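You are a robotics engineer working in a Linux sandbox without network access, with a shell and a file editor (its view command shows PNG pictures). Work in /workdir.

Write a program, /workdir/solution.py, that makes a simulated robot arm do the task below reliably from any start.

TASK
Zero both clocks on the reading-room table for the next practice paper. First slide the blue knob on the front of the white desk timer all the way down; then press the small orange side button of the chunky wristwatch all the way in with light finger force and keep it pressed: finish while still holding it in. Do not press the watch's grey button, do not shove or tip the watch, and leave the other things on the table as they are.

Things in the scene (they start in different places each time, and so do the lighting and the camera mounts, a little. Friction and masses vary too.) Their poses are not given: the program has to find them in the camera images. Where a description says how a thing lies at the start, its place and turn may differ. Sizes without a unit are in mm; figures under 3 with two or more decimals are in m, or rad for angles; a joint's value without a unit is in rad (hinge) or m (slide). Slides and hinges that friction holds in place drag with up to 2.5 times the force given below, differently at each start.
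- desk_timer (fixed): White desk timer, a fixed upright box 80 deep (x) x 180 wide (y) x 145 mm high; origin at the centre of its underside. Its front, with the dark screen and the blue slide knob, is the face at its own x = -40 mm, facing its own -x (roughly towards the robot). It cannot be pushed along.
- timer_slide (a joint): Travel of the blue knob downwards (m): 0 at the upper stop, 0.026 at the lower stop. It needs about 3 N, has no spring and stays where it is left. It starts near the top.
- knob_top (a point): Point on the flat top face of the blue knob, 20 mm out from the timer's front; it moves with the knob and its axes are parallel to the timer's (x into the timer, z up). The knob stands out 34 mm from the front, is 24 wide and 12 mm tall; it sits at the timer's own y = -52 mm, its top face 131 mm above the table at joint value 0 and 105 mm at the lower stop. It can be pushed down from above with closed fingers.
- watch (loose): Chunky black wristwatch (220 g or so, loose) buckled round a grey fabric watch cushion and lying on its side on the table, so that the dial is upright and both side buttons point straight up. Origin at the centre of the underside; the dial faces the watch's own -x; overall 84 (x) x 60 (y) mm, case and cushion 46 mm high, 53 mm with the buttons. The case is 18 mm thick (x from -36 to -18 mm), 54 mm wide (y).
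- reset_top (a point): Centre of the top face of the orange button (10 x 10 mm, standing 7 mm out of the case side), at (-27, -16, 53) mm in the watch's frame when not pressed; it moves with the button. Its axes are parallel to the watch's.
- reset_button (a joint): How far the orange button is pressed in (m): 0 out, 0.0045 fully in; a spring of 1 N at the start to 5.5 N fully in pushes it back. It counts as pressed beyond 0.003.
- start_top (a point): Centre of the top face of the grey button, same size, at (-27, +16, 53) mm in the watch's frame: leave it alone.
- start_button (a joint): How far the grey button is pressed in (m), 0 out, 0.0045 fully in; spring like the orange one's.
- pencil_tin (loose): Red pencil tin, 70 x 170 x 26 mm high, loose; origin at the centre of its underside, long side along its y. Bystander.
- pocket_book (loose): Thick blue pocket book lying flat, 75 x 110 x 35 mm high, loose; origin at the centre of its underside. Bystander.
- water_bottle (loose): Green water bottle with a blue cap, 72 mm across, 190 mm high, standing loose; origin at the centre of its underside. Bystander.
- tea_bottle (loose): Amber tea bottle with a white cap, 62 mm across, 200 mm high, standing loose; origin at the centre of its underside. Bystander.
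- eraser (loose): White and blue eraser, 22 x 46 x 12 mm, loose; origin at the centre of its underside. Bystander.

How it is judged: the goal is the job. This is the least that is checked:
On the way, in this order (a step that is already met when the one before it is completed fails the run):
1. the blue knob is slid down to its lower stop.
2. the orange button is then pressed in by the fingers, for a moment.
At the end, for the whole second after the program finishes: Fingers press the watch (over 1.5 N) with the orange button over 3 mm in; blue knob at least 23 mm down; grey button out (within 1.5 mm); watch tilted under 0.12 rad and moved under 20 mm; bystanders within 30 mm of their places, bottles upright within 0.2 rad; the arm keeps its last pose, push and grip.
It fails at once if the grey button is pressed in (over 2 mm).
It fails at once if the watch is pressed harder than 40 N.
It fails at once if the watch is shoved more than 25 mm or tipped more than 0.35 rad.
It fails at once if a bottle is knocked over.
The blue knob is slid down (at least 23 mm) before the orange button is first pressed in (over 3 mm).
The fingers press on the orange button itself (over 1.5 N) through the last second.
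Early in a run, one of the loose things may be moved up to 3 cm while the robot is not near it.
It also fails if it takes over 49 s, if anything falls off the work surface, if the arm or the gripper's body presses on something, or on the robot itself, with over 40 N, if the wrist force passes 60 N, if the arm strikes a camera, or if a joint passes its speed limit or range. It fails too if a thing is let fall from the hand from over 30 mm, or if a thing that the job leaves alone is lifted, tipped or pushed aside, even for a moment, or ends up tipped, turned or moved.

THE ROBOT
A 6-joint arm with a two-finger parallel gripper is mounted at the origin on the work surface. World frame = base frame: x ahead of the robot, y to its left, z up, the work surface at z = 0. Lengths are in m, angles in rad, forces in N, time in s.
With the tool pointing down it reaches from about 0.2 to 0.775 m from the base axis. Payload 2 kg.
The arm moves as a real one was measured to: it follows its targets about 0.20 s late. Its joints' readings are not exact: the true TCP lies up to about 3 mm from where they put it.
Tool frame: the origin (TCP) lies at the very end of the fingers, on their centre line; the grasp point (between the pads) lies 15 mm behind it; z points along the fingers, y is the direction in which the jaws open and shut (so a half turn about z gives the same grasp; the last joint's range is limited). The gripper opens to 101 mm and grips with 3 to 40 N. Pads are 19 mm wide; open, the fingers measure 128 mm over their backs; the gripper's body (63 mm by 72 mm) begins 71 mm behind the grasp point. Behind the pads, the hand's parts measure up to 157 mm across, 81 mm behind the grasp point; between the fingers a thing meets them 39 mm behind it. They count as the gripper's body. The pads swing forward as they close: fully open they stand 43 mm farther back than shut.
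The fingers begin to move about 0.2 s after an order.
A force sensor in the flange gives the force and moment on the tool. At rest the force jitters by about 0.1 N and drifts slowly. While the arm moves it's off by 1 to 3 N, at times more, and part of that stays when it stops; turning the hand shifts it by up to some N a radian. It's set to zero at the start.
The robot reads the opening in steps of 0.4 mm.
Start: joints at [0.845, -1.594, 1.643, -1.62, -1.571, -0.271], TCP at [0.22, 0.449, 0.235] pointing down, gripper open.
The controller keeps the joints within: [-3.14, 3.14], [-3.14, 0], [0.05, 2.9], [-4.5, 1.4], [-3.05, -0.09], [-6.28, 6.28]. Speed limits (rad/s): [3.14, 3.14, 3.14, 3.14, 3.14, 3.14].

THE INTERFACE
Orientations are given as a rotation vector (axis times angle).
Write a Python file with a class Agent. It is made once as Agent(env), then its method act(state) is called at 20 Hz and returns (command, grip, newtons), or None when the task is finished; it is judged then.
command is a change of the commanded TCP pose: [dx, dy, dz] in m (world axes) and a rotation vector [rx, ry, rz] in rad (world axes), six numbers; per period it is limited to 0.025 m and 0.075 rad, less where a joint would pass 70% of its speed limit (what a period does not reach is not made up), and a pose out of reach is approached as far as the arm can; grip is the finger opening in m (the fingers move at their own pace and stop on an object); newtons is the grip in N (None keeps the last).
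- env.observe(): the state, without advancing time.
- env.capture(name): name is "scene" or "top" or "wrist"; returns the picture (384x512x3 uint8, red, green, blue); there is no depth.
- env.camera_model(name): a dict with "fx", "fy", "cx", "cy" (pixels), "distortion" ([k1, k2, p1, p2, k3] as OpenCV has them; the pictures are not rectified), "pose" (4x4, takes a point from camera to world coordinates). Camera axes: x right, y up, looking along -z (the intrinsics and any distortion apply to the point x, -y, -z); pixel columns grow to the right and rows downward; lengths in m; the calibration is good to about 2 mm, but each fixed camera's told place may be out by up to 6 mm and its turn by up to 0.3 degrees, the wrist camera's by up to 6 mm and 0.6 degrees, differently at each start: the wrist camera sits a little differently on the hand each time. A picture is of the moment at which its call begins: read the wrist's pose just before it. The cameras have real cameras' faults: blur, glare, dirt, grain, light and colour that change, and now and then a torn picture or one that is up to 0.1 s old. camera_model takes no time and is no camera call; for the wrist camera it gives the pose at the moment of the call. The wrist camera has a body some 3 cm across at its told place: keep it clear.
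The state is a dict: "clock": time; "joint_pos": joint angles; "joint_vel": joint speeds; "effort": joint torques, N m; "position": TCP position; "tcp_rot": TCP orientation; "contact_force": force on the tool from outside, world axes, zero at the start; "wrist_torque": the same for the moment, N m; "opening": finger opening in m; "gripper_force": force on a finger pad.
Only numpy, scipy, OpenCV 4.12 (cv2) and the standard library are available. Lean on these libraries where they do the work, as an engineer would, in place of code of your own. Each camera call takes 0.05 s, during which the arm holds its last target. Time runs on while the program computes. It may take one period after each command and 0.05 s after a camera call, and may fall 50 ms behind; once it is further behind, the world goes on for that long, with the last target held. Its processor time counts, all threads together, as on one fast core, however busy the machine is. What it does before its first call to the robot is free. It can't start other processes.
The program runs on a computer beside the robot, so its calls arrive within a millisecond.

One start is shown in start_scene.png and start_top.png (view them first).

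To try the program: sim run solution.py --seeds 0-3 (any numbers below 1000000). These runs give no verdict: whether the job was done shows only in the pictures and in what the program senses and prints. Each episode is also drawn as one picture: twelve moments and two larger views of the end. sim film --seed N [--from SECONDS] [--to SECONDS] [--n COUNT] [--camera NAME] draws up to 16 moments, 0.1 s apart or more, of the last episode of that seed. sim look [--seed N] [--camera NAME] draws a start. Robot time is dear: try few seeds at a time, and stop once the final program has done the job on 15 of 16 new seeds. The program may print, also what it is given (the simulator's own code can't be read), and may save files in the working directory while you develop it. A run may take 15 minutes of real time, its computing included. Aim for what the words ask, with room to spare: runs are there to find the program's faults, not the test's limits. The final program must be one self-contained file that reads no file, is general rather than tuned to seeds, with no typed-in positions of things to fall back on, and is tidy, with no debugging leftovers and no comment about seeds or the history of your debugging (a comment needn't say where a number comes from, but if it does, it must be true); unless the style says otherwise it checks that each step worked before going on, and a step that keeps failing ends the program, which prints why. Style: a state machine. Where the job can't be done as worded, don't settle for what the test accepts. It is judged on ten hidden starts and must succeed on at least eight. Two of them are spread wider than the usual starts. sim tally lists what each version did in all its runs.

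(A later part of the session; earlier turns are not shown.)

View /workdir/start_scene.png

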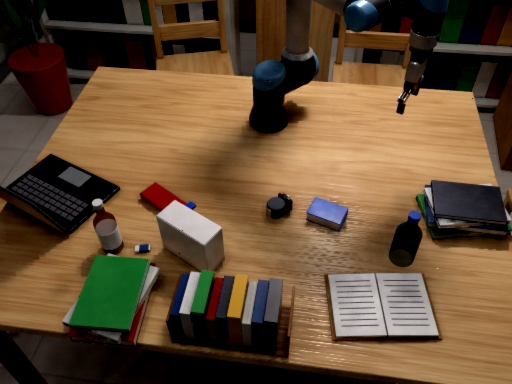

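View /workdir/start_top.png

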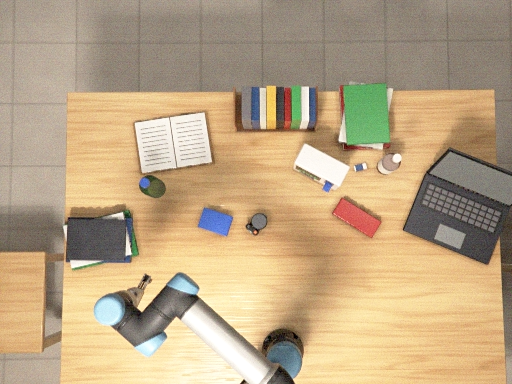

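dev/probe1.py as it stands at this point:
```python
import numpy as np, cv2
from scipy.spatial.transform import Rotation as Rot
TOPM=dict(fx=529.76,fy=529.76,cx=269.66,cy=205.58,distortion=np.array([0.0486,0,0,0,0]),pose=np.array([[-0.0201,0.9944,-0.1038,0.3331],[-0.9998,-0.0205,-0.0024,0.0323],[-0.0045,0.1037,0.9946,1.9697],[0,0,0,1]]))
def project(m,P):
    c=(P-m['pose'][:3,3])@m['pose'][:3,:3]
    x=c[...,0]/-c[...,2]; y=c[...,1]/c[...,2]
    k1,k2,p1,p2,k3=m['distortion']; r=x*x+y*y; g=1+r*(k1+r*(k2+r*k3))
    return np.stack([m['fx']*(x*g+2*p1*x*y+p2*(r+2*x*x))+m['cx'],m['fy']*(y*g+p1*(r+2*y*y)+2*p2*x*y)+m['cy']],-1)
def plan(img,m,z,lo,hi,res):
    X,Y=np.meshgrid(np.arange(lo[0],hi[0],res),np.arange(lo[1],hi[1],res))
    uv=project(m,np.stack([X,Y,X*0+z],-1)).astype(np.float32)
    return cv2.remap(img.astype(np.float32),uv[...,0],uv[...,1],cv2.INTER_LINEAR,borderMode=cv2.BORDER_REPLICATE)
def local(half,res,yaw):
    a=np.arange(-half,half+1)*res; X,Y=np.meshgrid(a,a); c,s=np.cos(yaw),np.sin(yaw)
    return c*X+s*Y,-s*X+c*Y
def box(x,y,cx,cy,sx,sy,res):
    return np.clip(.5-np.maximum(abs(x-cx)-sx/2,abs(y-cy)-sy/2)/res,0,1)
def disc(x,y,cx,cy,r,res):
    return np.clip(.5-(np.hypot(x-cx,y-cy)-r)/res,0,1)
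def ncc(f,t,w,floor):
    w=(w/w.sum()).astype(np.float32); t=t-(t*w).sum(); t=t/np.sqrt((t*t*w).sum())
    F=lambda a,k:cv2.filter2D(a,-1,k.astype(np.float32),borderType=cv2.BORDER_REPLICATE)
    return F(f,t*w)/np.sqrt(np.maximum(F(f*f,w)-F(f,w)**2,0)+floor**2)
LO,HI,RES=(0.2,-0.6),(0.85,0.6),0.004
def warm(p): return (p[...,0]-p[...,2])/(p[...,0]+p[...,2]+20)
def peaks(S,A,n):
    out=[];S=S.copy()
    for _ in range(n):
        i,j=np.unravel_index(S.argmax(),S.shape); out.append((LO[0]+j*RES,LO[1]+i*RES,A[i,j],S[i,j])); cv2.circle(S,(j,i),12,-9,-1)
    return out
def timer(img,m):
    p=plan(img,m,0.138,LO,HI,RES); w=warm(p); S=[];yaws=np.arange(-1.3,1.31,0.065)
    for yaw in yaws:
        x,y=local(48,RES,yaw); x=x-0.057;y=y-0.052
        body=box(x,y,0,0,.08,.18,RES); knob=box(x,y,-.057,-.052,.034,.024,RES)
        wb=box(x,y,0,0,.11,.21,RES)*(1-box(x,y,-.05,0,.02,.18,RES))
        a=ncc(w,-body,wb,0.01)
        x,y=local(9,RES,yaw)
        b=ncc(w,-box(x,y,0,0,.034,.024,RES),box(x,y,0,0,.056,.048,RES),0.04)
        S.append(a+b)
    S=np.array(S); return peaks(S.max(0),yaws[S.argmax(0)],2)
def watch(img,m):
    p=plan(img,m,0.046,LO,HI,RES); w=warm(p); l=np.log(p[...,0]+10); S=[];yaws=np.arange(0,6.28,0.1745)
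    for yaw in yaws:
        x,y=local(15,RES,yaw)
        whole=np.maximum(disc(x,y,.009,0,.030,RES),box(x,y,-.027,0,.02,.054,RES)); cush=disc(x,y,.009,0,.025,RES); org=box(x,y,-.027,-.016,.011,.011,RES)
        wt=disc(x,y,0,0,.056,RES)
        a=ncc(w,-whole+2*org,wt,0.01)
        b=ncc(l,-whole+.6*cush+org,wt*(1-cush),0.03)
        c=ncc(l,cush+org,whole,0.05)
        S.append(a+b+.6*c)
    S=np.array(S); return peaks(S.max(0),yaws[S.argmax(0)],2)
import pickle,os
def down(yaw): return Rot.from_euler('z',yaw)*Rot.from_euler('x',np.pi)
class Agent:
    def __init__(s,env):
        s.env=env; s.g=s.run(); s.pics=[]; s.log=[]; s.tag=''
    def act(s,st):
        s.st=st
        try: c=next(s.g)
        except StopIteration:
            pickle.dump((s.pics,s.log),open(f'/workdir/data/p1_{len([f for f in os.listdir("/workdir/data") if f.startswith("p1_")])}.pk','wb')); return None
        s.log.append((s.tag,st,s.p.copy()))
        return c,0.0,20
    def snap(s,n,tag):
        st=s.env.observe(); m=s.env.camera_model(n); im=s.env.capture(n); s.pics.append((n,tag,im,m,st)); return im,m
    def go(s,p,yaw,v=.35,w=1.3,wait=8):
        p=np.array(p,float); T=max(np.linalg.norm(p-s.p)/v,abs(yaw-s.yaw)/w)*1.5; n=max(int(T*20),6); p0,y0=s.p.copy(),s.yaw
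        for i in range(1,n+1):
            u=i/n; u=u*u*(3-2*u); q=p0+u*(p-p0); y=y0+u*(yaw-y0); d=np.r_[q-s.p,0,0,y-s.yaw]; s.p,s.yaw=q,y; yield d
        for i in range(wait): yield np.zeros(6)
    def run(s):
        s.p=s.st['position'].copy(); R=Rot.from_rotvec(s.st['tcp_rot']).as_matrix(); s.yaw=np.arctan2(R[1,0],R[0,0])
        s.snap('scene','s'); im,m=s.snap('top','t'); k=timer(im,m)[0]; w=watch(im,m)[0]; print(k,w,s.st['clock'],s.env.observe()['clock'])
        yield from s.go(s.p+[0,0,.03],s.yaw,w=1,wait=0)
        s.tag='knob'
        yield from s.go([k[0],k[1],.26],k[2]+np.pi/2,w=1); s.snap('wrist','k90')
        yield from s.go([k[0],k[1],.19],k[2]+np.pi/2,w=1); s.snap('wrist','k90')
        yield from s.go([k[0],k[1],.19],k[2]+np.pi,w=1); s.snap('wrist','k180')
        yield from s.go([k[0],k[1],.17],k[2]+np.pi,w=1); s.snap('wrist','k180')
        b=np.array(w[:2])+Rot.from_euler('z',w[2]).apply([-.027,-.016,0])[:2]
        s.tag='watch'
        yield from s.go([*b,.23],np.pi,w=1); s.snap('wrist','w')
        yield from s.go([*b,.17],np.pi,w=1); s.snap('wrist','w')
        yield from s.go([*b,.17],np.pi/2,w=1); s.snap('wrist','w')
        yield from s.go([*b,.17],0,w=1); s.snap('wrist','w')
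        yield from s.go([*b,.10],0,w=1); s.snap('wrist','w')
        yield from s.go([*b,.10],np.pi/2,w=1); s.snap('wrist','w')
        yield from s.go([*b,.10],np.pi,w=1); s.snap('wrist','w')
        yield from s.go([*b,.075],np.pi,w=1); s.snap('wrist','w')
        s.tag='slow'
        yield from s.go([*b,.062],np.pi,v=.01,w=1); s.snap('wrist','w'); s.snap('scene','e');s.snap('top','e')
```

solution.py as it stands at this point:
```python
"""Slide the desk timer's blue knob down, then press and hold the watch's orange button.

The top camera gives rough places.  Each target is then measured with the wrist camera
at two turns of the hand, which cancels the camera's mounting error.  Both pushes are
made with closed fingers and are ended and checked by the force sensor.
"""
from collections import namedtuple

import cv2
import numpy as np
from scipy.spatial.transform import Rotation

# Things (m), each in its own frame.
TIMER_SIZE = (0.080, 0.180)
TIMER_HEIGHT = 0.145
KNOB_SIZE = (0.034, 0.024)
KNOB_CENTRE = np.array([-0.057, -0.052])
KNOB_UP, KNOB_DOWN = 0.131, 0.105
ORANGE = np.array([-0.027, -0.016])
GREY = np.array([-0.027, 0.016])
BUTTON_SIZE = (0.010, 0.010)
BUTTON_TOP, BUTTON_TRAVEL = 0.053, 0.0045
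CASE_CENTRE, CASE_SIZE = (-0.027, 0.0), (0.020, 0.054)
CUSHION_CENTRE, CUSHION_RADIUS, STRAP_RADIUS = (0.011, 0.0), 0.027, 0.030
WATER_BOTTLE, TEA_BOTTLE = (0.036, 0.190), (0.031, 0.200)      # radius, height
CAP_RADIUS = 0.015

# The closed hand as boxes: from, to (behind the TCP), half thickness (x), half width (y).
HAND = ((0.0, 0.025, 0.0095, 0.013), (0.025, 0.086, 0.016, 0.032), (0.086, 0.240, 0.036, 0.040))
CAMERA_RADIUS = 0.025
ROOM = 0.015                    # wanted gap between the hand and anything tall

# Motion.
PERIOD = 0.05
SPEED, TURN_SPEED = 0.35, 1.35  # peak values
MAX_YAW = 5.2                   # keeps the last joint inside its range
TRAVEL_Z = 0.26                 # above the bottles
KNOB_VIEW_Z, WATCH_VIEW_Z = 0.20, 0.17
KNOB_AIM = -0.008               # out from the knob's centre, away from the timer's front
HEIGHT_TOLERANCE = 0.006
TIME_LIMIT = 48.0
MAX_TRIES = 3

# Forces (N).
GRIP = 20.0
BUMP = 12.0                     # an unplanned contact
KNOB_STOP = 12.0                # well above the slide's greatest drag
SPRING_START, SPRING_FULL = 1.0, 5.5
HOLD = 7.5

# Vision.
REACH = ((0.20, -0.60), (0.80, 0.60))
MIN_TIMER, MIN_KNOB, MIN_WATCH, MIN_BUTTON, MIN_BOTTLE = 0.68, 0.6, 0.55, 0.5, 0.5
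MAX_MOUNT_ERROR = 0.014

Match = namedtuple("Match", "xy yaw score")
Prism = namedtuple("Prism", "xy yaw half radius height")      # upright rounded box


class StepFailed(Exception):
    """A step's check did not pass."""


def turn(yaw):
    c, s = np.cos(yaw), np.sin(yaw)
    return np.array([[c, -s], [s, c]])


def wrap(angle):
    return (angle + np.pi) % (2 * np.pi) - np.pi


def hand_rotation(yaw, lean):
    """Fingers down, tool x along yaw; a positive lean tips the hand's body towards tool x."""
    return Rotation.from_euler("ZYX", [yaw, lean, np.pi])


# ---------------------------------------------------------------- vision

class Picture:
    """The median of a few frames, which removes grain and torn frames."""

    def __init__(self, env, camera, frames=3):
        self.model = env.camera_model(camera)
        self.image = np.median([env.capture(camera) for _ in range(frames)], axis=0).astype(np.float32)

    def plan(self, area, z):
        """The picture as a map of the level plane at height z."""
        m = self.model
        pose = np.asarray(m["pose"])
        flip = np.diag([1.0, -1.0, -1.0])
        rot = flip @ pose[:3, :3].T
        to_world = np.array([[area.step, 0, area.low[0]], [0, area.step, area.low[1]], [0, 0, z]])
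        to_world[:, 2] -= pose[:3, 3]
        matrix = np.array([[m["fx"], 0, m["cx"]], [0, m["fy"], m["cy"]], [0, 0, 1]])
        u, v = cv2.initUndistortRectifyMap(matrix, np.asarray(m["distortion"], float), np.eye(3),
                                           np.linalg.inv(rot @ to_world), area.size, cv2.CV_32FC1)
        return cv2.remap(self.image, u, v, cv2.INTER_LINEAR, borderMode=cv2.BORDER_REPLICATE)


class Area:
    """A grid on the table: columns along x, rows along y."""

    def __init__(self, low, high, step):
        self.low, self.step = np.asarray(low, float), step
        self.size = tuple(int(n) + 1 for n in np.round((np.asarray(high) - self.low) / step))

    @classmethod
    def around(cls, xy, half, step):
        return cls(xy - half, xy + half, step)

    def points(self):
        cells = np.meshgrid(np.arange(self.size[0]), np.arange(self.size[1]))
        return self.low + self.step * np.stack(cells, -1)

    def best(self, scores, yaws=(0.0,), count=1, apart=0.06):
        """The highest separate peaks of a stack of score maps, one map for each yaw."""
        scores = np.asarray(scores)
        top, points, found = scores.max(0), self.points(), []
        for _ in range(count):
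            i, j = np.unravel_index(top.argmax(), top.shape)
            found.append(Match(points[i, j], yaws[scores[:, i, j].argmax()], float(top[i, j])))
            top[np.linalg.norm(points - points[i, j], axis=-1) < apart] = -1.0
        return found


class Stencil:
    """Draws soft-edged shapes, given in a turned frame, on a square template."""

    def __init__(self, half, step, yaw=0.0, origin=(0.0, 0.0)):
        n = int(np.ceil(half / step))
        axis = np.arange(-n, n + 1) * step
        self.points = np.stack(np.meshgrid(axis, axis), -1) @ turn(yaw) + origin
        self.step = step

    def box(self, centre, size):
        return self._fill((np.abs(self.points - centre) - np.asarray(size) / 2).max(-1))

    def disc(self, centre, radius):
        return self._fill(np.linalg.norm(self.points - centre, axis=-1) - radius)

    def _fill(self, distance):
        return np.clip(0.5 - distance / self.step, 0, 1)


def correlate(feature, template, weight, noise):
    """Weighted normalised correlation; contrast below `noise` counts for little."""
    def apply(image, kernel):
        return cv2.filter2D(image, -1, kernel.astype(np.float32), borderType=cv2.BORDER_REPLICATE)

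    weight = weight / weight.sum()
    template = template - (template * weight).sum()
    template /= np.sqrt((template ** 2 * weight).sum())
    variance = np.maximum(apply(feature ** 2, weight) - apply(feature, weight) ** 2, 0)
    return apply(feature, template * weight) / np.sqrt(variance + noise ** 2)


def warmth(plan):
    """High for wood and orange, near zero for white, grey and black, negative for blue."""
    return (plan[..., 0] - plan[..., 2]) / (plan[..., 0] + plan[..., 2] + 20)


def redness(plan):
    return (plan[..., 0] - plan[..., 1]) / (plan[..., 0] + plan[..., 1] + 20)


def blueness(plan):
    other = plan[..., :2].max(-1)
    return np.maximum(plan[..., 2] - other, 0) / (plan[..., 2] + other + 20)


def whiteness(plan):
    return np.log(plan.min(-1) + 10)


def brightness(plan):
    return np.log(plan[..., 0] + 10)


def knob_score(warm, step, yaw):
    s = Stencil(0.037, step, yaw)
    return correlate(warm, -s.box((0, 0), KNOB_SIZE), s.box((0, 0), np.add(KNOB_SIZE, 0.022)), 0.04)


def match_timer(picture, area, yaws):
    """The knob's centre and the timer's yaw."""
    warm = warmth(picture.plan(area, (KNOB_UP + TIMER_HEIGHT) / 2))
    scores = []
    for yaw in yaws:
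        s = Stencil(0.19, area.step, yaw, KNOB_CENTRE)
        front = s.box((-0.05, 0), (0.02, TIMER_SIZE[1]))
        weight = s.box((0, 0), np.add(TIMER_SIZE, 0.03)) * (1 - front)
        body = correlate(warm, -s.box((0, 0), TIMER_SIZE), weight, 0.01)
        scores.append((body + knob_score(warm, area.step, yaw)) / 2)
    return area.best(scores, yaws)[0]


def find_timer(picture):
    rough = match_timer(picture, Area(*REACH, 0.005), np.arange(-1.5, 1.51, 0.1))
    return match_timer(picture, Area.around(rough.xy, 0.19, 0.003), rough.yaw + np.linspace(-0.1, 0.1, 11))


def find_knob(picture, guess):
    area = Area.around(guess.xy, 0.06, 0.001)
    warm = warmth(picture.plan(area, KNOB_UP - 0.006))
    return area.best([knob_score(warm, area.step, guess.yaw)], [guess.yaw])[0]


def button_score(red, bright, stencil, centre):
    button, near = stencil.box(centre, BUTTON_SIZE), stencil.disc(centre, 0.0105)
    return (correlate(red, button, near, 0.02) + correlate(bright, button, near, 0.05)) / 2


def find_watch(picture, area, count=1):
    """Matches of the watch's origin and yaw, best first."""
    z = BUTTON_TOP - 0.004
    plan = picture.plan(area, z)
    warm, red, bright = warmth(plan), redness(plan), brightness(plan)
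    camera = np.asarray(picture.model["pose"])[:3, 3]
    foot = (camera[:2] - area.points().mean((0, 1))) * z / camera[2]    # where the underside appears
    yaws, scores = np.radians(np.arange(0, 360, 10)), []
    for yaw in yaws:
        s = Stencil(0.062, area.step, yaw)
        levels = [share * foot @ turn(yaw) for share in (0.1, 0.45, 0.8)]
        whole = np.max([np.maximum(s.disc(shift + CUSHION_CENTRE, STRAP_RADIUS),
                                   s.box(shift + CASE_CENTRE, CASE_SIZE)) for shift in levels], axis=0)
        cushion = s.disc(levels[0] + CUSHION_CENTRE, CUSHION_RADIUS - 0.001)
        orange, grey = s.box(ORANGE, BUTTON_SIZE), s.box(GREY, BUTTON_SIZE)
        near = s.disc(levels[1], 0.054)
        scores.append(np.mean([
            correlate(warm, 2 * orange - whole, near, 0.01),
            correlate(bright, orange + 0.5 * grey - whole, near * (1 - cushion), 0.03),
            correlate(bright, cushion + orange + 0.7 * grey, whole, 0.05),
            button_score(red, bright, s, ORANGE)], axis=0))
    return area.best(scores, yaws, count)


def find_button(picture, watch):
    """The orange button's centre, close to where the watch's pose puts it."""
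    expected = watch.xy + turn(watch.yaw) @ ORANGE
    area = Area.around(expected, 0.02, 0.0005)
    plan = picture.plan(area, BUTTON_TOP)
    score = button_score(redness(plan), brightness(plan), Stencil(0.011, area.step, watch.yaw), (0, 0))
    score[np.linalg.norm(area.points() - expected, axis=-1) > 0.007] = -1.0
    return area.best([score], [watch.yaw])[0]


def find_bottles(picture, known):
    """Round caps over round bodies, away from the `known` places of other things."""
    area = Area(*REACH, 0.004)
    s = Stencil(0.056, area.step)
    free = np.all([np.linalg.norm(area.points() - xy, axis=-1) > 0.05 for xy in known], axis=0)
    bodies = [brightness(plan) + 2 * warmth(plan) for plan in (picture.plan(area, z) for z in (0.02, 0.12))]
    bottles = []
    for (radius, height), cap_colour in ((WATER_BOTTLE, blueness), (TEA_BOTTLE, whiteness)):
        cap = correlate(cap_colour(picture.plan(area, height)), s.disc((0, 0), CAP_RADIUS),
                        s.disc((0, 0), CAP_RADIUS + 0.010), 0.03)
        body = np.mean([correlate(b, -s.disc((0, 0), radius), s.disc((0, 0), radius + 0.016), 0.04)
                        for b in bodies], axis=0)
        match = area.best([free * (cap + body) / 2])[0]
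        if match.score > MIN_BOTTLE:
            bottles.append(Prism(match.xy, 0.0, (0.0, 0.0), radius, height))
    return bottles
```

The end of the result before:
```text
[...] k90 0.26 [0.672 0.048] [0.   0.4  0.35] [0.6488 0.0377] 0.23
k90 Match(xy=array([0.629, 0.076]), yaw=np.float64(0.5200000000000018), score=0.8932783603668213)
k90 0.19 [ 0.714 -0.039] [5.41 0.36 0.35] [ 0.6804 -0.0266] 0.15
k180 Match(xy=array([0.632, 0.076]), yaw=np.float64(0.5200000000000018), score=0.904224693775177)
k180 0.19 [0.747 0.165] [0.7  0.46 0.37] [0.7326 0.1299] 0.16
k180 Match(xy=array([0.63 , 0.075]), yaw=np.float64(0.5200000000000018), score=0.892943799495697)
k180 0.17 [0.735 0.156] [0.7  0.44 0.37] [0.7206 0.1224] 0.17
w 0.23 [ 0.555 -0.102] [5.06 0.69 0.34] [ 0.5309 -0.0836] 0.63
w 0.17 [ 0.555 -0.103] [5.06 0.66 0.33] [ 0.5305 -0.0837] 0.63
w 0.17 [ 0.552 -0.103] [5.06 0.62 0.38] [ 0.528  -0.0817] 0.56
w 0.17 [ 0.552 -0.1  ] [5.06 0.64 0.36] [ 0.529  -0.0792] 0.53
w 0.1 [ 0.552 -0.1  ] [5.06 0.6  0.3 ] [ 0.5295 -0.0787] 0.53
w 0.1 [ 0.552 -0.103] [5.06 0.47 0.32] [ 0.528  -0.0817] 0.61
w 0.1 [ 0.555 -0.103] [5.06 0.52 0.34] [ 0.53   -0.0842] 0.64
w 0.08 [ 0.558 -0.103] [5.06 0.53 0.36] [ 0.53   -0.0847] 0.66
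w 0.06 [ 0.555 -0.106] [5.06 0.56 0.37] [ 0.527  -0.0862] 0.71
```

```bash
cd /workdir; python3 - <<'E'
s=open('solution.py').read()
s=s.replace('''def find_watch(picture, area, count=1):
    """Matches of the watch's origin and yaw, best first."""''','''def find_watch(picture, area, close_up, count=1):
    """Matches of the watch's origin and yaw, best first."""''')
a=s.index("        scores.append(np.mean(["); b=s.index("    return area.best(scores, yaws, count)")
s=s[:a]+'''        terms = [correlate(warm, 2 * orange - whole, near, 0.01),
                 correlate(bright, orange + 0.5 * grey - whole, near * (1 - cushion), 0.03),
                 correlate(bright, cushion + orange + 0.7 * grey, whole, 0.05),
                 button_score(red, bright, s, ORANGE) if close_up else np.zeros_like(warm)]
        scores.append(np.average(terms, axis=0, weights=(1, 1, 0.6, float(close_up))))
'''+s[b:]
s=s.replace("bottles.append(Prism(match.xy, 0.0, (0.0, 0.0), radius, height))","bottles.append(Prism(match.xy, 0.0, (0.0, 0.0), radius + BOTTLE_MARGIN, 0.0, height))")
s=s.replace('"xy yaw half radius height")      #','"xy yaw half radius bottom top")  #')
s=s.replace("CAP_RADIUS = 0.015\n","CAP_RADIUS = 0.015\nBOTTLE_MARGIN = 0.008           # for the top camera's error\n")
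s=s.replace("KNOB_SIZE = (0.034, 0.024)\n","KNOB_SIZE, KNOB_THICKNESS = (0.034, 0.024), 0.012\n")
s=s.replace("ROOM = 0.015                    # wanted gap between the hand and anything tall","ROOM, AMPLE_ROOM = 0.008, 0.030  # least and wished-for gap between the hand and anything tall\nLEANS = (0.0, 0.15, 0.30, 0.45)")
s=s.replace("SPEED, TURN_SPEED = 0.35, 1.35  # peak values","SPEED, TURN_SPEED, RAMP_TIME = 0.30, 1.35, 0.35")
s=s.replace("MIN_TIMER, MIN_KNOB, MIN_WATCH, MIN_BUTTON, MIN_BOTTLE = 0.68, 0.6, 0.55, 0.5, 0.5","SWEEP = ((0.40, -0.28), (0.40, 0.0), (0.40, 0.28))     # wrist views that together cover the reach\nMIN_TIMER, MIN_KNOB, MIN_WATCH, MIN_BUTTON, MIN_BOTTLE = 0.68, 0.60, 0.45, 0.38, 0.38")
s=s.replace("KNOB_VIEW_Z, WATCH_VIEW_Z = 0.20, 0.17","KNOB_VIEW_Z, WATCH_VIEW_Z, SWEEP_Z = 0.20, 0.175, 0.34")
s+='''

def sight_button(picture, area):
    """The orange button's centre with the watch's yaw, or None if no match is convincing."""
    for watch in find_watch(picture, area, close_up=True, count=2):
        button = find_button(picture, watch)
        if watch.score > MIN_WATCH and button.score > MIN_BUTTON:
            return button
    return None


def cancel_mount_error(yaws, sightings):
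    """Each sighting is the true place plus one error that turns with the hand; solve for both."""
    rows = np.vstack([np.hstack([np.eye(2), turn(yaw)]) for yaw in yaws])
    place, error = np.linalg.lstsq(rows, np.concatenate(sightings), rcond=None)[0].reshape(2, 2)
    if np.linalg.norm(error) > MAX_MOUNT_ERROR:
        raise StepFailed("the two wrist views disagree")
    return place


# ---------------------------------------------------------------- room for the hand

def distance_to(prism, points):
    flat = np.abs((points[..., :2] - prism.xy) @ turn(prism.yaw)) - prism.half
    side = np.linalg.norm(np.maximum(flat, 0), axis=-1) + np.minimum(flat.max(-1), 0) - prism.radius
    level = np.maximum(points[..., 2] - prism.top, prism.bottom - points[..., 2])
    return np.hypot(np.maximum(side, 0), np.maximum(level, 0)) + np.minimum(np.maximum(side, level), 0)


def hand_surface(camera):
    """Points on the hand and along the wrist camera's way in (tool frame), and a radius for each."""
    edge = np.linspace(-1, 1, 7)
    ring = np.array([(a, b) for a in edge for b in edge if max(abs(a), abs(b)) == 1])
    hand = [(x, y, -back) for start, end, *half in HAND
            for back in np.arange(start, end, 0.005) for x, y in ring * half]
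    way_in = [camera - (0, 0, back) for back in np.arange(0, 0.12, 0.01)]
    return np.array(hand + way_in), np.array([0.0] * len(hand) + [CAMERA_RADIUS] * len(way_in))


def touch_pose(button, yaw, lean):
    """The TCP's place at first touch; a leaning tip is shifted to keep its low edge off the case."""
    shift = -HAND[0][2] * lean / 0.9
    rise = min(abs(shift) + BUTTON_SIZE[0] / 2, HAND[0][2]) * np.tan(abs(lean))
    return np.append(button + turn(yaw) @ (shift, 0), BUTTON_TOP + rise)


def choose_press_pose(button, obstacles, camera, present_yaw):
    """The most upright yaw and lean that leave room, or else those that leave the most."""
    points, radii = hand_surface(camera)

    def room(yaw, lean):
        tip = touch_pose(button, yaw, lean) - (0, 0, BUTTON_TRAVEL)
        world = hand_rotation(yaw, lean).apply(points) + tip
        return min((distance_to(prism, world) - radii).min() for prism in obstacles)

    options = []
    for size in LEANS:
        for offset in np.radians(np.arange(-180, 180, 10)):
            for lean in sorted({size, -size}):
                gap = room(present_yaw + offset, lean)
                options.append((min(gap, AMPLE_ROOM) - 0.001 * abs(offset), gap, present_yaw + offset, lean))
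        _, gap, yaw, lean = max(options)
        if gap >= ROOM:
            break
    return yaw, lean


# ---------------------------------------------------------------- the arm

class Arm:
    """Motions, as generators of one command for each period."""

    def __init__(self, state):
        self.state = state
        self.zero = np.zeros(3)
        self.position, self.yaw, self.lean = np.array(state["position"], float), 0.0, 0.0
        self.adopt_measured_pose()

    @property
    def height(self):
        return float(self.state["position"][2])

    @property
    def force(self):
        return self.state["contact_force"] - self.zero

    def adopt_measured_pose(self):
        """At rest and in the free, the measured pose is the commanded one."""
        yaw, self.lean, _ = Rotation.from_rotvec(self.state["tcp_rot"]).as_euler("ZYX")
        self.position, self.yaw = np.array(self.state["position"], float), self.yaw + wrap(yaw - self.yaw)

    def command(self, position, yaw, lean):
        rotation = hand_rotation(yaw, lean) * hand_rotation(self.yaw, self.lean).inv()
        change = np.concatenate([position - self.position, rotation.as_rotvec()])
        self.position, self.yaw, self.lean = position, yaw, lean
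        return change

    def lower(self, distance):
        return self.command(self.position - (0, 0, distance), self.yaw, self.lean)

    def wait(self, seconds):
        """Holds still and returns the mean force."""
        forces = []
        for _ in range(round(seconds / PERIOD)):
            yield np.zeros(6)
            forces.append(self.force)
        return np.mean(forces, axis=0)

    def tare(self):
        self.zero = self.zero + (yield from self.wait(0.25))

    def settle(self):
        yield from self.wait(0.35)
        for _ in range(20):
            if np.abs(self.state["joint_vel"]).max() < 0.01:
                break
            yield np.zeros(6)

    def glide(self, position, yaw=None, lean=None, speed=SPEED, guarded=False):
        """A straight move with ramped speed; a guarded one stops at an unplanned contact."""
        yaw = self.yaw if yaw is None else self.yaw + wrap(yaw - self.yaw)
        if abs(yaw) > MAX_YAW:
            yaw -= np.sign(yaw) * 2 * np.pi
        start = np.array([*self.position, self.yaw, self.lean])
        way = np.array([*position, yaw, self.lean if lean is None else lean]) - start
        seconds = max(np.linalg.norm(way[:3]) / speed, np.linalg.norm(way[3:]) / TURN_SPEED, PERIOD)
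        pace = np.convolve(np.ones(int(np.ceil(seconds / PERIOD))), np.ones(round(RAMP_TIME / PERIOD)))
        for share in np.cumsum(pace) / pace.sum():
            if guarded and np.linalg.norm(self.force) > BUMP:
                yield self.lower(self.position[2] - self.height)
                raise StepFailed(f"unplanned contact at a height of {self.height * 1000:.0f} mm")
            pose = start + share * way
            yield self.command(pose[:3], pose[3], pose[4])

    def move(self, position, yaw=None, lean=None, **options):
        """Glides in the free, comes to rest and makes up anything that was not reached."""
        for _ in range(2):
            yield from self.glide(position, yaw, lean, **options)
            yield from self.settle()
            yaw, lean = self.yaw, self.lean
            miss = np.linalg.norm(self.state["position"] - self.position)
            twist = (Rotation.from_rotvec(self.state["tcp_rot"]) * hand_rotation(yaw, lean).inv()).magnitude()
            if miss < 0.001 and twist < 0.01:
                return
            self.adopt_measured_pose()
        raise StepFailed("the arm does not reach its target")

    def withdraw(self, z):
        """Backs out along the fingers up to height z."""
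        if self.position[2] < z - 0.001:
            axis = hand_rotation(self.yaw, self.lean).apply((0, 0, -1))
            yield from self.glide(self.position + axis * (z - self.position[2]) / axis[2])

    def travel(self, xy, z, yaw):
        """Goes upright to a place, passing over the bottles unless it is close by."""
        if np.linalg.norm(xy - self.position[:2]) > 0.04:
            yield from self.withdraw(TRAVEL_Z)
            yield from self.glide((*xy, max(z, TRAVEL_Z)), yaw, 0.0)
        else:
            yield from self.withdraw(z)
        yield from self.move((*xy, z), yaw, 0.0)

    def creep(self, speed, limit, floor):
        """Goes down until the upward force passes `limit`, and returns the height there."""
        while self.force[2] < limit:
            if self.position[2] < floor or np.linalg.norm(self.force[:2]) > BUMP:
                raise StepFailed(f"no push of {limit} N was felt down to {self.height * 1000:.0f} mm")
            yield self.lower(speed * PERIOD)
        return self.height


# ---------------------------------------------------------------- the job

class Agent:
    """A state machine.  Each state is a generator of commands that returns the next state's name."""

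    def __init__(self, env):
        self.env = env
        self.arm = None
        self.knob = None            # its centre, with the timer's yaw
        self.button = None          # its centre
        self.bottles = []
        self.lookouts = []          # places from which to look for the watch
        self.states = {             # name: (state, where to resume if it fails)
            "survey": (self.survey, "survey"),
            "measure knob": (self.measure_knob, "measure knob"),
            "push knob": (self.push_knob, "measure knob"),
            "seek watch": (self.seek_watch, "seek watch"),
            "measure button": (self.measure_button, "seek watch"),
            "press button": (self.press_button, "measure button"),
        }
        self.name = "survey"
        self.commands = self.run()

    def act(self, state):
        if state["clock"] > TIME_LIMIT:
            print(f"giving up: out of time in '{self.name}'")
            return None
        self.arm = self.arm or Arm(state)
        self.arm.state = state
        command = next(self.commands, None)
        return None if command is None else (command, 0.0, GRIP)

    def run(self):
        failures = dict.fromkeys(self.states, 0)
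        while self.name != "done":
            state, resume = self.states[self.name]
            try:
                self.name = yield from state()
            except StepFailed as why:
                failures[self.name] += 1
                print(f"'{self.name}' failed: {why}")
                yield from self.arm.withdraw(WATCH_VIEW_Z)
                if failures[self.name] == MAX_TRIES:
                    print(f"giving up: '{self.name}' failed {MAX_TRIES} times")
                    return
                self.name = resume

    def tall_things(self):
        xy, yaw, _ = self.knob
        return [Prism(xy - turn(yaw) @ KNOB_CENTRE, yaw, np.divide(TIMER_SIZE, 2), 0.0, 0.0, TIMER_HEIGHT),
                Prism(xy, yaw, np.divide(KNOB_SIZE, 2), 0.0, KNOB_DOWN - KNOB_THICKNESS, KNOB_DOWN),
                *self.bottles]

    def survey(self):
        """Rough places of the timer, the watch and the bottles from the top camera."""
        yield from self.arm.wait(0.1)
        picture = Picture(self.env, "top", frames=5)
        self.knob = find_timer(picture)
        if self.knob.score < MIN_TIMER:
            raise StepFailed("the top camera does not show the timer")
        watch = find_watch(picture, Area(*REACH, 0.004), close_up=False)[0]
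        self.bottles = find_bottles(picture, [self.knob.xy, watch.xy])
        sweep = sorted(np.array(SWEEP), key=lambda xy: np.linalg.norm(xy - watch.xy))
        self.lookouts = [(watch.xy, TRAVEL_Z, Area.around(watch.xy, 0.12, 0.003))]
        self.lookouts += [(xy, SWEEP_Z, Area.around(xy + (0.08, 0), 0.24, 0.004)) for xy in sweep]
        return "measure knob"

    def measure_knob(self):
        yaws, sightings = self.knob.yaw + np.array([np.pi / 2, np.pi]), []
        for yaw in yaws:
            yield from self.arm.travel(self.knob.xy, KNOB_VIEW_Z, yaw)
            knob = find_knob(Picture(self.env, "wrist"), self.knob)
            if knob.score < MIN_KNOB:
                raise StepFailed("the wrist camera does not show the knob")
            sightings.append(knob.xy)
        self.knob = self.knob._replace(xy=cancel_mount_error(yaws, sightings))
        return "push knob"

    def push_knob(self):
        """Pushes the knob down until its stop is felt, which must be at the stop's height."""
        arm = self.arm
        aim = self.knob.xy + turn(self.knob.yaw) @ (KNOB_AIM, 0)
        yield from arm.move((*aim, TIMER_HEIGHT + HEIGHT_TOLERANCE))
        yield from arm.tare()
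        yield from arm.glide((*aim, KNOB_DOWN + HEIGHT_TOLERANCE), speed=0.022, guarded=True)
        stop = yield from arm.creep(0.003, KNOB_STOP, KNOB_DOWN - HEIGHT_TOLERANCE - 0.002)
        if abs(stop - KNOB_DOWN) > HEIGHT_TOLERANCE:
            raise StepFailed(f"the push ended at {stop * 1000:.0f} mm, which is not the lower stop")
        print(f"knob is down: stop felt at a height of {stop * 1000:.1f} mm")
        yield from arm.withdraw(TRAVEL_Z)
        return "seek watch"

    def seek_watch(self):
        """Finds the watch afresh with the wrist camera, as it may have been moved."""
        top = Picture(self.env, "top")
        for index, (xy, z, area) in enumerate(self.lookouts):
            yield from self.arm.travel(xy, z, np.pi)
            button = sight_button(Picture(self.env, "wrist"), area)
            if button is not None:
                self.lookouts.insert(0, self.lookouts.pop(index))
                self.button = button.xy
                watch = button.xy - turn(button.yaw) @ ORANGE
                self.bottles = [bottle for bottle in self.bottles + find_bottles(top, [self.knob.xy, watch])
                                if np.linalg.norm(bottle.xy - watch) > 0.05]
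                return "measure button"
        raise StepFailed("the wrist camera does not show the watch")

    def measure_button(self):
        """Two views of the button from the side away from the nearest tall thing."""
        angles = np.radians(np.arange(0, 360, 15))
        ring = np.column_stack([self.button + 0.03 * np.column_stack([np.cos(angles), np.sin(angles)]),
                                np.full(len(angles), KNOB_DOWN)])
        away = angles[np.min([distance_to(prism, ring) for prism in self.tall_things()], axis=0).argmax()]
        yaws = sorted((away - np.pi / 3, away + np.pi / 3), key=lambda yaw: abs(wrap(yaw - self.arm.yaw)))
        sightings = []
        for yaw in yaws:
            yield from self.arm.travel(self.button, WATCH_VIEW_Z, yaw)
            button = sight_button(Picture(self.env, "wrist"), Area.around(self.button, 0.10, 0.0025))
            if button is None:
                raise StepFailed("the wrist camera does not show the orange button")
            sightings.append(button.xy)
        self.button = cancel_mount_error(yaws, sightings)
        return "press button"

    def press_button(self):
        """Presses through the spring's travel to the button's stop, and holds a light force."""
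        arm = self.arm
        camera = np.asarray(self.env.camera_model("wrist")["pose"])[:3, 3] - arm.position
        camera = hand_rotation(arm.yaw, arm.lean).inv().apply(camera)
        yaw, lean = choose_press_pose(self.button, self.tall_things(), camera, arm.yaw)
        touch = touch_pose(self.button, yaw, lean)
        hover = touch + (0, 0, HEIGHT_TOLERANCE)
        axis = hand_rotation(yaw, lean).apply((0, 0, -1))
        yield from arm.move(hover + axis * (WATCH_VIEW_Z - hover[2]) / axis[2], yaw, lean)
        yield from arm.tare()
        yield from arm.move(hover, speed=0.08, guarded=True)
        yield from arm.tare()

        first = yield from arm.creep(0.004, TOUCH, touch[2] - HEIGHT_TOLERANCE - 0.002)
        yield from arm.creep(0.002, HOLD - 1.0, first - BUTTON_TRAVEL - 0.003)
        for _ in range(8):
            yield from arm.wait(0.2)
            push = (yield from arm.wait(0.15))[2]
            if abs(push - HOLD) < 0.7:
                break
            yield arm.lower(np.clip((HOLD - push) * 0.00005, -0.0003, 0.0003))
        travel = first - arm.height
        if travel < BUTTON_TRAVEL / 2 or push < SPRING_FULL + 1.0:
            raise StepFailed(f"{push:.1f} N after {travel * 1000:.1f} mm is not the button at its stop")
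        print(f"holding the orange button with {push:.1f} N, {travel * 1000:.1f} mm below the first touch")
        return "done"
'''
s=s.replace("SPRING_START, SPRING_FULL = 1.0, 5.5","TOUCH = 1.5\nSPRING_FULL = 5.5")
open('solution.py','w').write(s)
E
cat > dev/wrap.py <<'E'

import pickle as _pk, os as _os
_A=Agent; _PI=Picture.__init__; _pics=[]
def _init(self,env,camera,frames=3):
    _PI(self,env,camera,frames); _pics.append((camera,self.image.astype(np.uint8),self.model,env.observe()))
Picture.__init__=_init
def _spy(name):
    f=globals()[name]
    def g(*a,**k):
        r=f(*a,**k)
        with np.printoptions(precision=4,suppress=True):
            fm=lambda m:f"{m.xy} {m.yaw:.2f} {m.score:.2f}" if isinstance(m,Match) else (f"{m.xy}" if isinstance(m,Prism) else str(m))
            print('  .',name,[fm(x) for x in r] if isinstance(r,list) else fm(r), np.round((np.array(a[1])-r)*1000,1).tolist() if name.startswith('cancel') else '')
        return r
    globals()[name]=g
for _n in 'find_timer find_knob find_watch find_button find_bottles cancel_mount_error choose_press_pose'.split(): _spy(_n)
class Agent(_A):
    log=[]
    def act(s,st):
        n=s.name; r=_A.act(s,st)
        if n!=s.name: print('  >',s.name,round(st['clock'],1))
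        s.log.append((s.name,st,s.arm.position.copy(),s.arm.force.copy()))
        if r is None:
            k=len([f for f in _os.listdir('/workdir/data') if f.startswith('r_')]); _pk.dump((_pics,s.log),open(f'/workdir/data/r_{k}.pk','wb')); print('saved',k)
        return r
E
cat solution.py dev/wrap.py > dev/run.py; sim run dev/run.py --seeds 8
```

```text
seed 8: ran (33.92 s, 2.57 s of it while the program computed)
  peaks (forces smoothed over 0.04 s; joint_speed as a share of its limit): {'wrist_N': 15.83, 'joint_speed': 0.42}
  printed:
      . find_timer [0.629 0.074] 0.54 0.90 
      . find_watch ['[ 0.556 -0.104] 5.06 0.71'] 
      . find_bottles ['[0.576 0.48 ]', '[ 0.616 -0.42 ]'] 
      > measure knob 0.1
      . find_knob [0.629 0.076] 0.54 0.89 
      . find_knob [0.633 0.077] 0.54 0.89 
      . cancel_mount_error [0.6305 0.0785] [[-1.5, -2.5], [2.5, -1.5]]
      > push knob 7.4
    knob is down: stop felt at a height of 102.9 mm
      > seek watch 14.9
      . find_watch ['[ 0.556 -0.101] 5.06 0.68', '[ 0.487 -0.194] 0.70 0.33'] 
      . find_button [ 0.5317 -0.0831] 5.06 0.61 
      . find_bottles ['[0.576 0.48 ]', '[ 0.616 -0.42 ]'] 
      > measure button 16.7
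      . find_watch ['[ 0.5567 -0.1031] 5.06 0.68', '[ 0.6317 -0.0706] 2.97 0.27'] 
      . find_button [ 0.5305 -0.0837] 5.06 0.64 
      . find_watch ['[ 0.5542 -0.0981] 5.06 0.66', '[ 0.4567 -0.0106] 4.19 0.32'] 
      . find_button [ 0.5315 -0.0802] 5.06 0.56 
      . cancel_mount_error [ 0.53   -0.0817] [[0.5, -2.0], [1.5, 1.5]]
      . choose_press_pose (np.float64(-1.0471975511965983), 0.0) 
      > press button 22.9
    holding the orange button with 7.7 N, 4.1 mm below the first touch
      > done 32.6
    saved 0
seed 8 drawn, picture: /workdir/pics/film_3_8.png
1 run
```

```bash
cd /workdir; cat > dev/a2.py <<'E'
import pickle,sys,numpy as np
P,L=pickle.load(open(f'data/r_{sys.argv[1]}.pk','rb'))
np.set_printoptions(precision=2,suppress=True)
for i,(n,st,p,f) in enumerate(L):
    z=st['position'][2]
    if (n=='push knob' and z<.14 and (i%4==0 or z<.1045)) or (n in('press button','done') and z<.058 and (i%2==0 or z<.049)) or (n=='seek watch' and z<.11): print(n,round(st['clock'],2),round(z*1000,2),round(p[2]*1000,2),f)
E
python3 dev/a2.py 0
```

View /workdir/pics/film_3_8.png

```text
push knob 9.63 138.92 133.7 [-0.07  0.03 -0.  ]
push knob 9.83 134.6 129.38 [0.5  0.05 0.17]
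push knob 10.03 130.28 125.05 [-0.22 -0.24 -0.41]
push knob 10.23 125.96 120.73 [-0.08 -0.29  0.02]
push knob 10.43 122.03 116.41 [-2.58 -0.14  5.65]
push knob 10.63 117.71 112.54 [-2.58  0.01  5.86]
push knob 10.83 113.84 111.0 [-2.61 -0.63  5.3 ]
push knob 11.03 111.8 110.4 [-2.53 -0.41  5.4 ]
push knob 11.23 110.94 109.8 [-2.79  0.03  5.13]
push knob 11.43 110.31 109.2 [-2.97  0.22  4.87]
push knob 11.63 109.7 108.6 [-2.57 -0.22  4.72]
push knob 11.83 109.1 108.0 [-2.7  -0.66  5.  ]
push knob 12.03 108.5 107.4 [-2.58 -0.4   4.99]
push knob 12.23 107.9 106.8 [-2.82 -0.46  4.87]
push knob 12.43 107.3 106.2 [-2.84 -0.66  5.18]
push knob 12.63 106.7 105.6 [-2.96 -0.34  5.07]
push knob 12.83 106.09 105.0 [-2.5  -0.46  5.33]
push knob 13.03 105.5 104.4 [-2.43 -0.09  4.76]
push knob 13.23 104.9 103.8 [-2.6  -0.3   4.45]
push knob 13.38 104.44 103.35 [-2.69 -0.41  4.9 ]
push knob 13.43 104.29 103.2 [-2.48 -0.4   4.95]
push knob 13.48 104.13 103.05 [-2.83 -0.71  4.87]
push knob 13.53 103.99 102.9 [-2.34 -0.68  4.85]
push knob 13.58 103.84 102.75 [-2.42 -0.3   4.99]
push knob 13.63 103.69 102.6 [-2.44 -0.41  5.05]
push knob 13.68 103.53 102.45 [-2.74 -0.11  4.97]
push knob 13.73 103.39 102.3 [-2.89 -0.05  4.86]
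push knob 13.78 103.23 102.15 [-2.71  0.05  5.21]
push knob 13.83 103.11 102.0 [-3.47 -0.1   7.06]
push knob 13.88 103.07 101.85 [-4.33 -0.25  8.48]
push knob 13.93 103.03 101.7 [-5.06  0.   10.05]
push knob 13.98 103.0 101.55 [-5.92 -0.43 11.56]
push knob 14.03 102.95 103.61 [-6.91 -0.18 12.89]
push knob 14.08 102.91 107.72 [-7.54 -0.02 14.16]
push knob 14.13 102.99 113.9 [-5.95  0.   10.75]
push knob 14.18 103.35 122.13 [ 0.67  0.15 -0.7 ]
push knob 14.23 104.73 132.42 [ 0.29  0.06 -1.51]
push knob 14.43 128.37 187.98 [ 0.6  -0.37 -2.02]
press button 27.32 57.76 56.8 [ 0.06  0.03 -0.3 ]
press button 27.42 57.36 56.4 [0.   0.05 0.05]
press button 27.52 56.96 56.0 [ 0.22 -0.14  0.27]
press button 27.62 56.57 55.6 [-0.06 -0.16  0.08]
press button 27.72 56.16 55.2 [-0.08 -0.3   0.1 ]
press button 27.82 55.76 54.8 [ 0.26 -0.18 -0.02]
press button 27.92 55.36 54.4 [-0.38 -0.46  0.34]
press button 28.02 54.97 54.0 [-0.37 -0.06  0.24]
press button 28.12 54.56 53.6 [-0.38 -0.05  0.12]
press button 28.22 54.16 53.2 [-0.74 -0.39  0.51]
press button 28.32 53.76 52.8 [-0.73 -0.62 -0.04]
press button 28.42 53.37 52.4 [-0.5  -0.19  0.12]
press button 28.52 52.96 52.0 [-0.23 -0.3  -0.21]
press button 28.62 52.56 51.6 [-0.07 -0.37  0.15]
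press button 28.72 52.16 51.2 [-0.49 -0.09  0.22]
press button 28.82 51.77 50.8 [-0.63 -0.1  -0.1 ]
press button 28.92 51.37 50.4 [-0.52 -0.34  0.88]
press button 29.02 51.02 50.0 [-0.71 -0.13  1.35]
press button 29.12 50.63 49.8 [-1.43 -0.08  1.74]
press button 29.22 50.29 49.6 [-1.81  0.12  1.98]
press button 29.32 50.03 49.4 [-1.62 -0.07  2.32]
press button 29.42 49.82 49.2 [-1.57 -0.04  2.35]
press button 29.52 49.62 49.0 [-1.74 -0.07  2.51]
press button 29.62 49.42 48.8 [-1.9  -0.01  2.95]
press button 29.72 49.23 48.6 [-1.76  0.04  2.96]
press button 29.82 49.04 48.4 [-2.02 -0.02  3.31]
press button 29.87 48.94 48.3 [-1.91 -0.28  3.28]
press button 29.92 48.85 48.2 [-2.13  0.1   3.3 ]
press button 29.97 48.75 48.1 [-1.94  0.03  3.5 ]
press button 30.02 48.65 48.0 [-2.09 -0.32  3.92]
press button 30.07 48.56 47.9 [-2.18  0.14  3.98]
press button 30.12 48.47 47.8 [-2.26  0.04  4.06]
press button 30.17 48.37 47.7 [-2.31 -0.12  4.25]
press button 30.22 48.27 47.6 [-2.29 -0.05  4.11]
press button 30.27 48.18 47.5 [-2.13 -0.01  3.99]
press button 30.32 48.09 47.4 [-2.43 -0.04  4.45]
press button 30.37 47.99 47.3 [-2.15  0.1   4.47]
press button 30.42 47.89 47.2 [-2.44  0.05  4.6 ]
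press button 30.47 47.79 47.1 [-2.33  0.2   4.87]
press button 30.52 47.69 47.0 [-2.28  0.32  4.35]
press button 30.57 47.61 46.9 [-2.06 -0.06  4.53]
press button 30.62 47.51 46.8 [-2.21  0.36  5.03]
press button 30.67 47.42 46.7 [-2.17  0.57  4.94]
press button 30.72 47.32 46.6 [-2.24  0.22  5.08]
press button 30.77 47.23 46.5 [-2.12  0.43  4.6 ]
press button 30.82 47.13 46.4 [-2.36  0.47  4.97]
press button 30.87 47.04 46.3 [-2.43  0.76  5.13]
press button 30.92 46.94 46.2 [-2.6   0.35  5.3 ]
press button 30.97 46.85 46.1 [-2.54  0.47  5.21]
press button 31.02 46.76 46.0 [-3.04  0.25  6.29]
press button 31.07 46.71 46.0 [-3.52  0.73  7.66]
press button 31.12 46.67 46.0 [-3.94  1.17  9.02]
press button 31.17 46.63 46.0 [-4.14  1.13  9.89]
press button 31.22 46.61 46.0 [-4.61  1.27 10.43]
press button 31.27 46.6 46.0 [-4.82  1.28 10.58]
press button 31.32 46.59 46.0 [-5.02  1.16 10.89]
press button 31.37 46.59 46.0 [-4.84  1.29 11.22]
press button 31.42 46.59 46.18 [-4.91  1.16 11.07]
press button 31.47 46.58 46.18 [-5.17  1.28 11.17]
press button 31.52 46.6 46.18 [-4.85  1.38 10.83]
press button 31.57 46.62 46.18 [-4.65  1.13 10.51]
press button 31.62 46.63 46.18 [-4.5   1.28  9.97]
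press button 31.67 46.64 46.18 [-4.42  1.27  9.61]
press button 31.72 46.64 46.18 [-4.57  1.24  9.48]
press button 31.77 46.65 46.18 [-4.21  1.28  9.35]
press button 31.82 46.66 46.28 [-4.19  1.11  9.53]
press button 31.87 46.65 46.28 [-4.22  0.76  9.24]
press button 31.92 46.66 46.28 [-4.1   1.05  9.39]
press button 31.97 46.68 46.28 [-3.85  0.91  8.71]
press button 32.02 46.68 46.28 [-3.84  0.88  8.62]
press button 32.07 46.69 46.28 [-3.92  0.81  8.29]
press button 32.12 46.69 46.28 [-3.64  1.04  8.22]
press button 32.17 46.69 46.28 [-3.8   0.82  8.25]
press button 32.22 46.7 46.32 [-3.75  0.84  8.4 ]
press button 32.27 46.69 46.32 [-3.68  0.9   8.15]
press button 32.32 46.7 46.32 [-3.63  1.02  8.35]
press button 32.37 46.7 46.32 [-3.77  0.8   7.67]
press button 32.42 46.71 46.32 [-3.6   0.75  7.68]
press button 32.47 46.71 46.32 [-3.63  0.65  7.57]
press button 32.52 46.7 46.32 [-3.47  1.01  7.83]
press button 32.57 46.71 46.32 [-3.37  0.77  7.6 ]
done 32.62 46.71 46.32 [-3.73  0.89  7.65]
```

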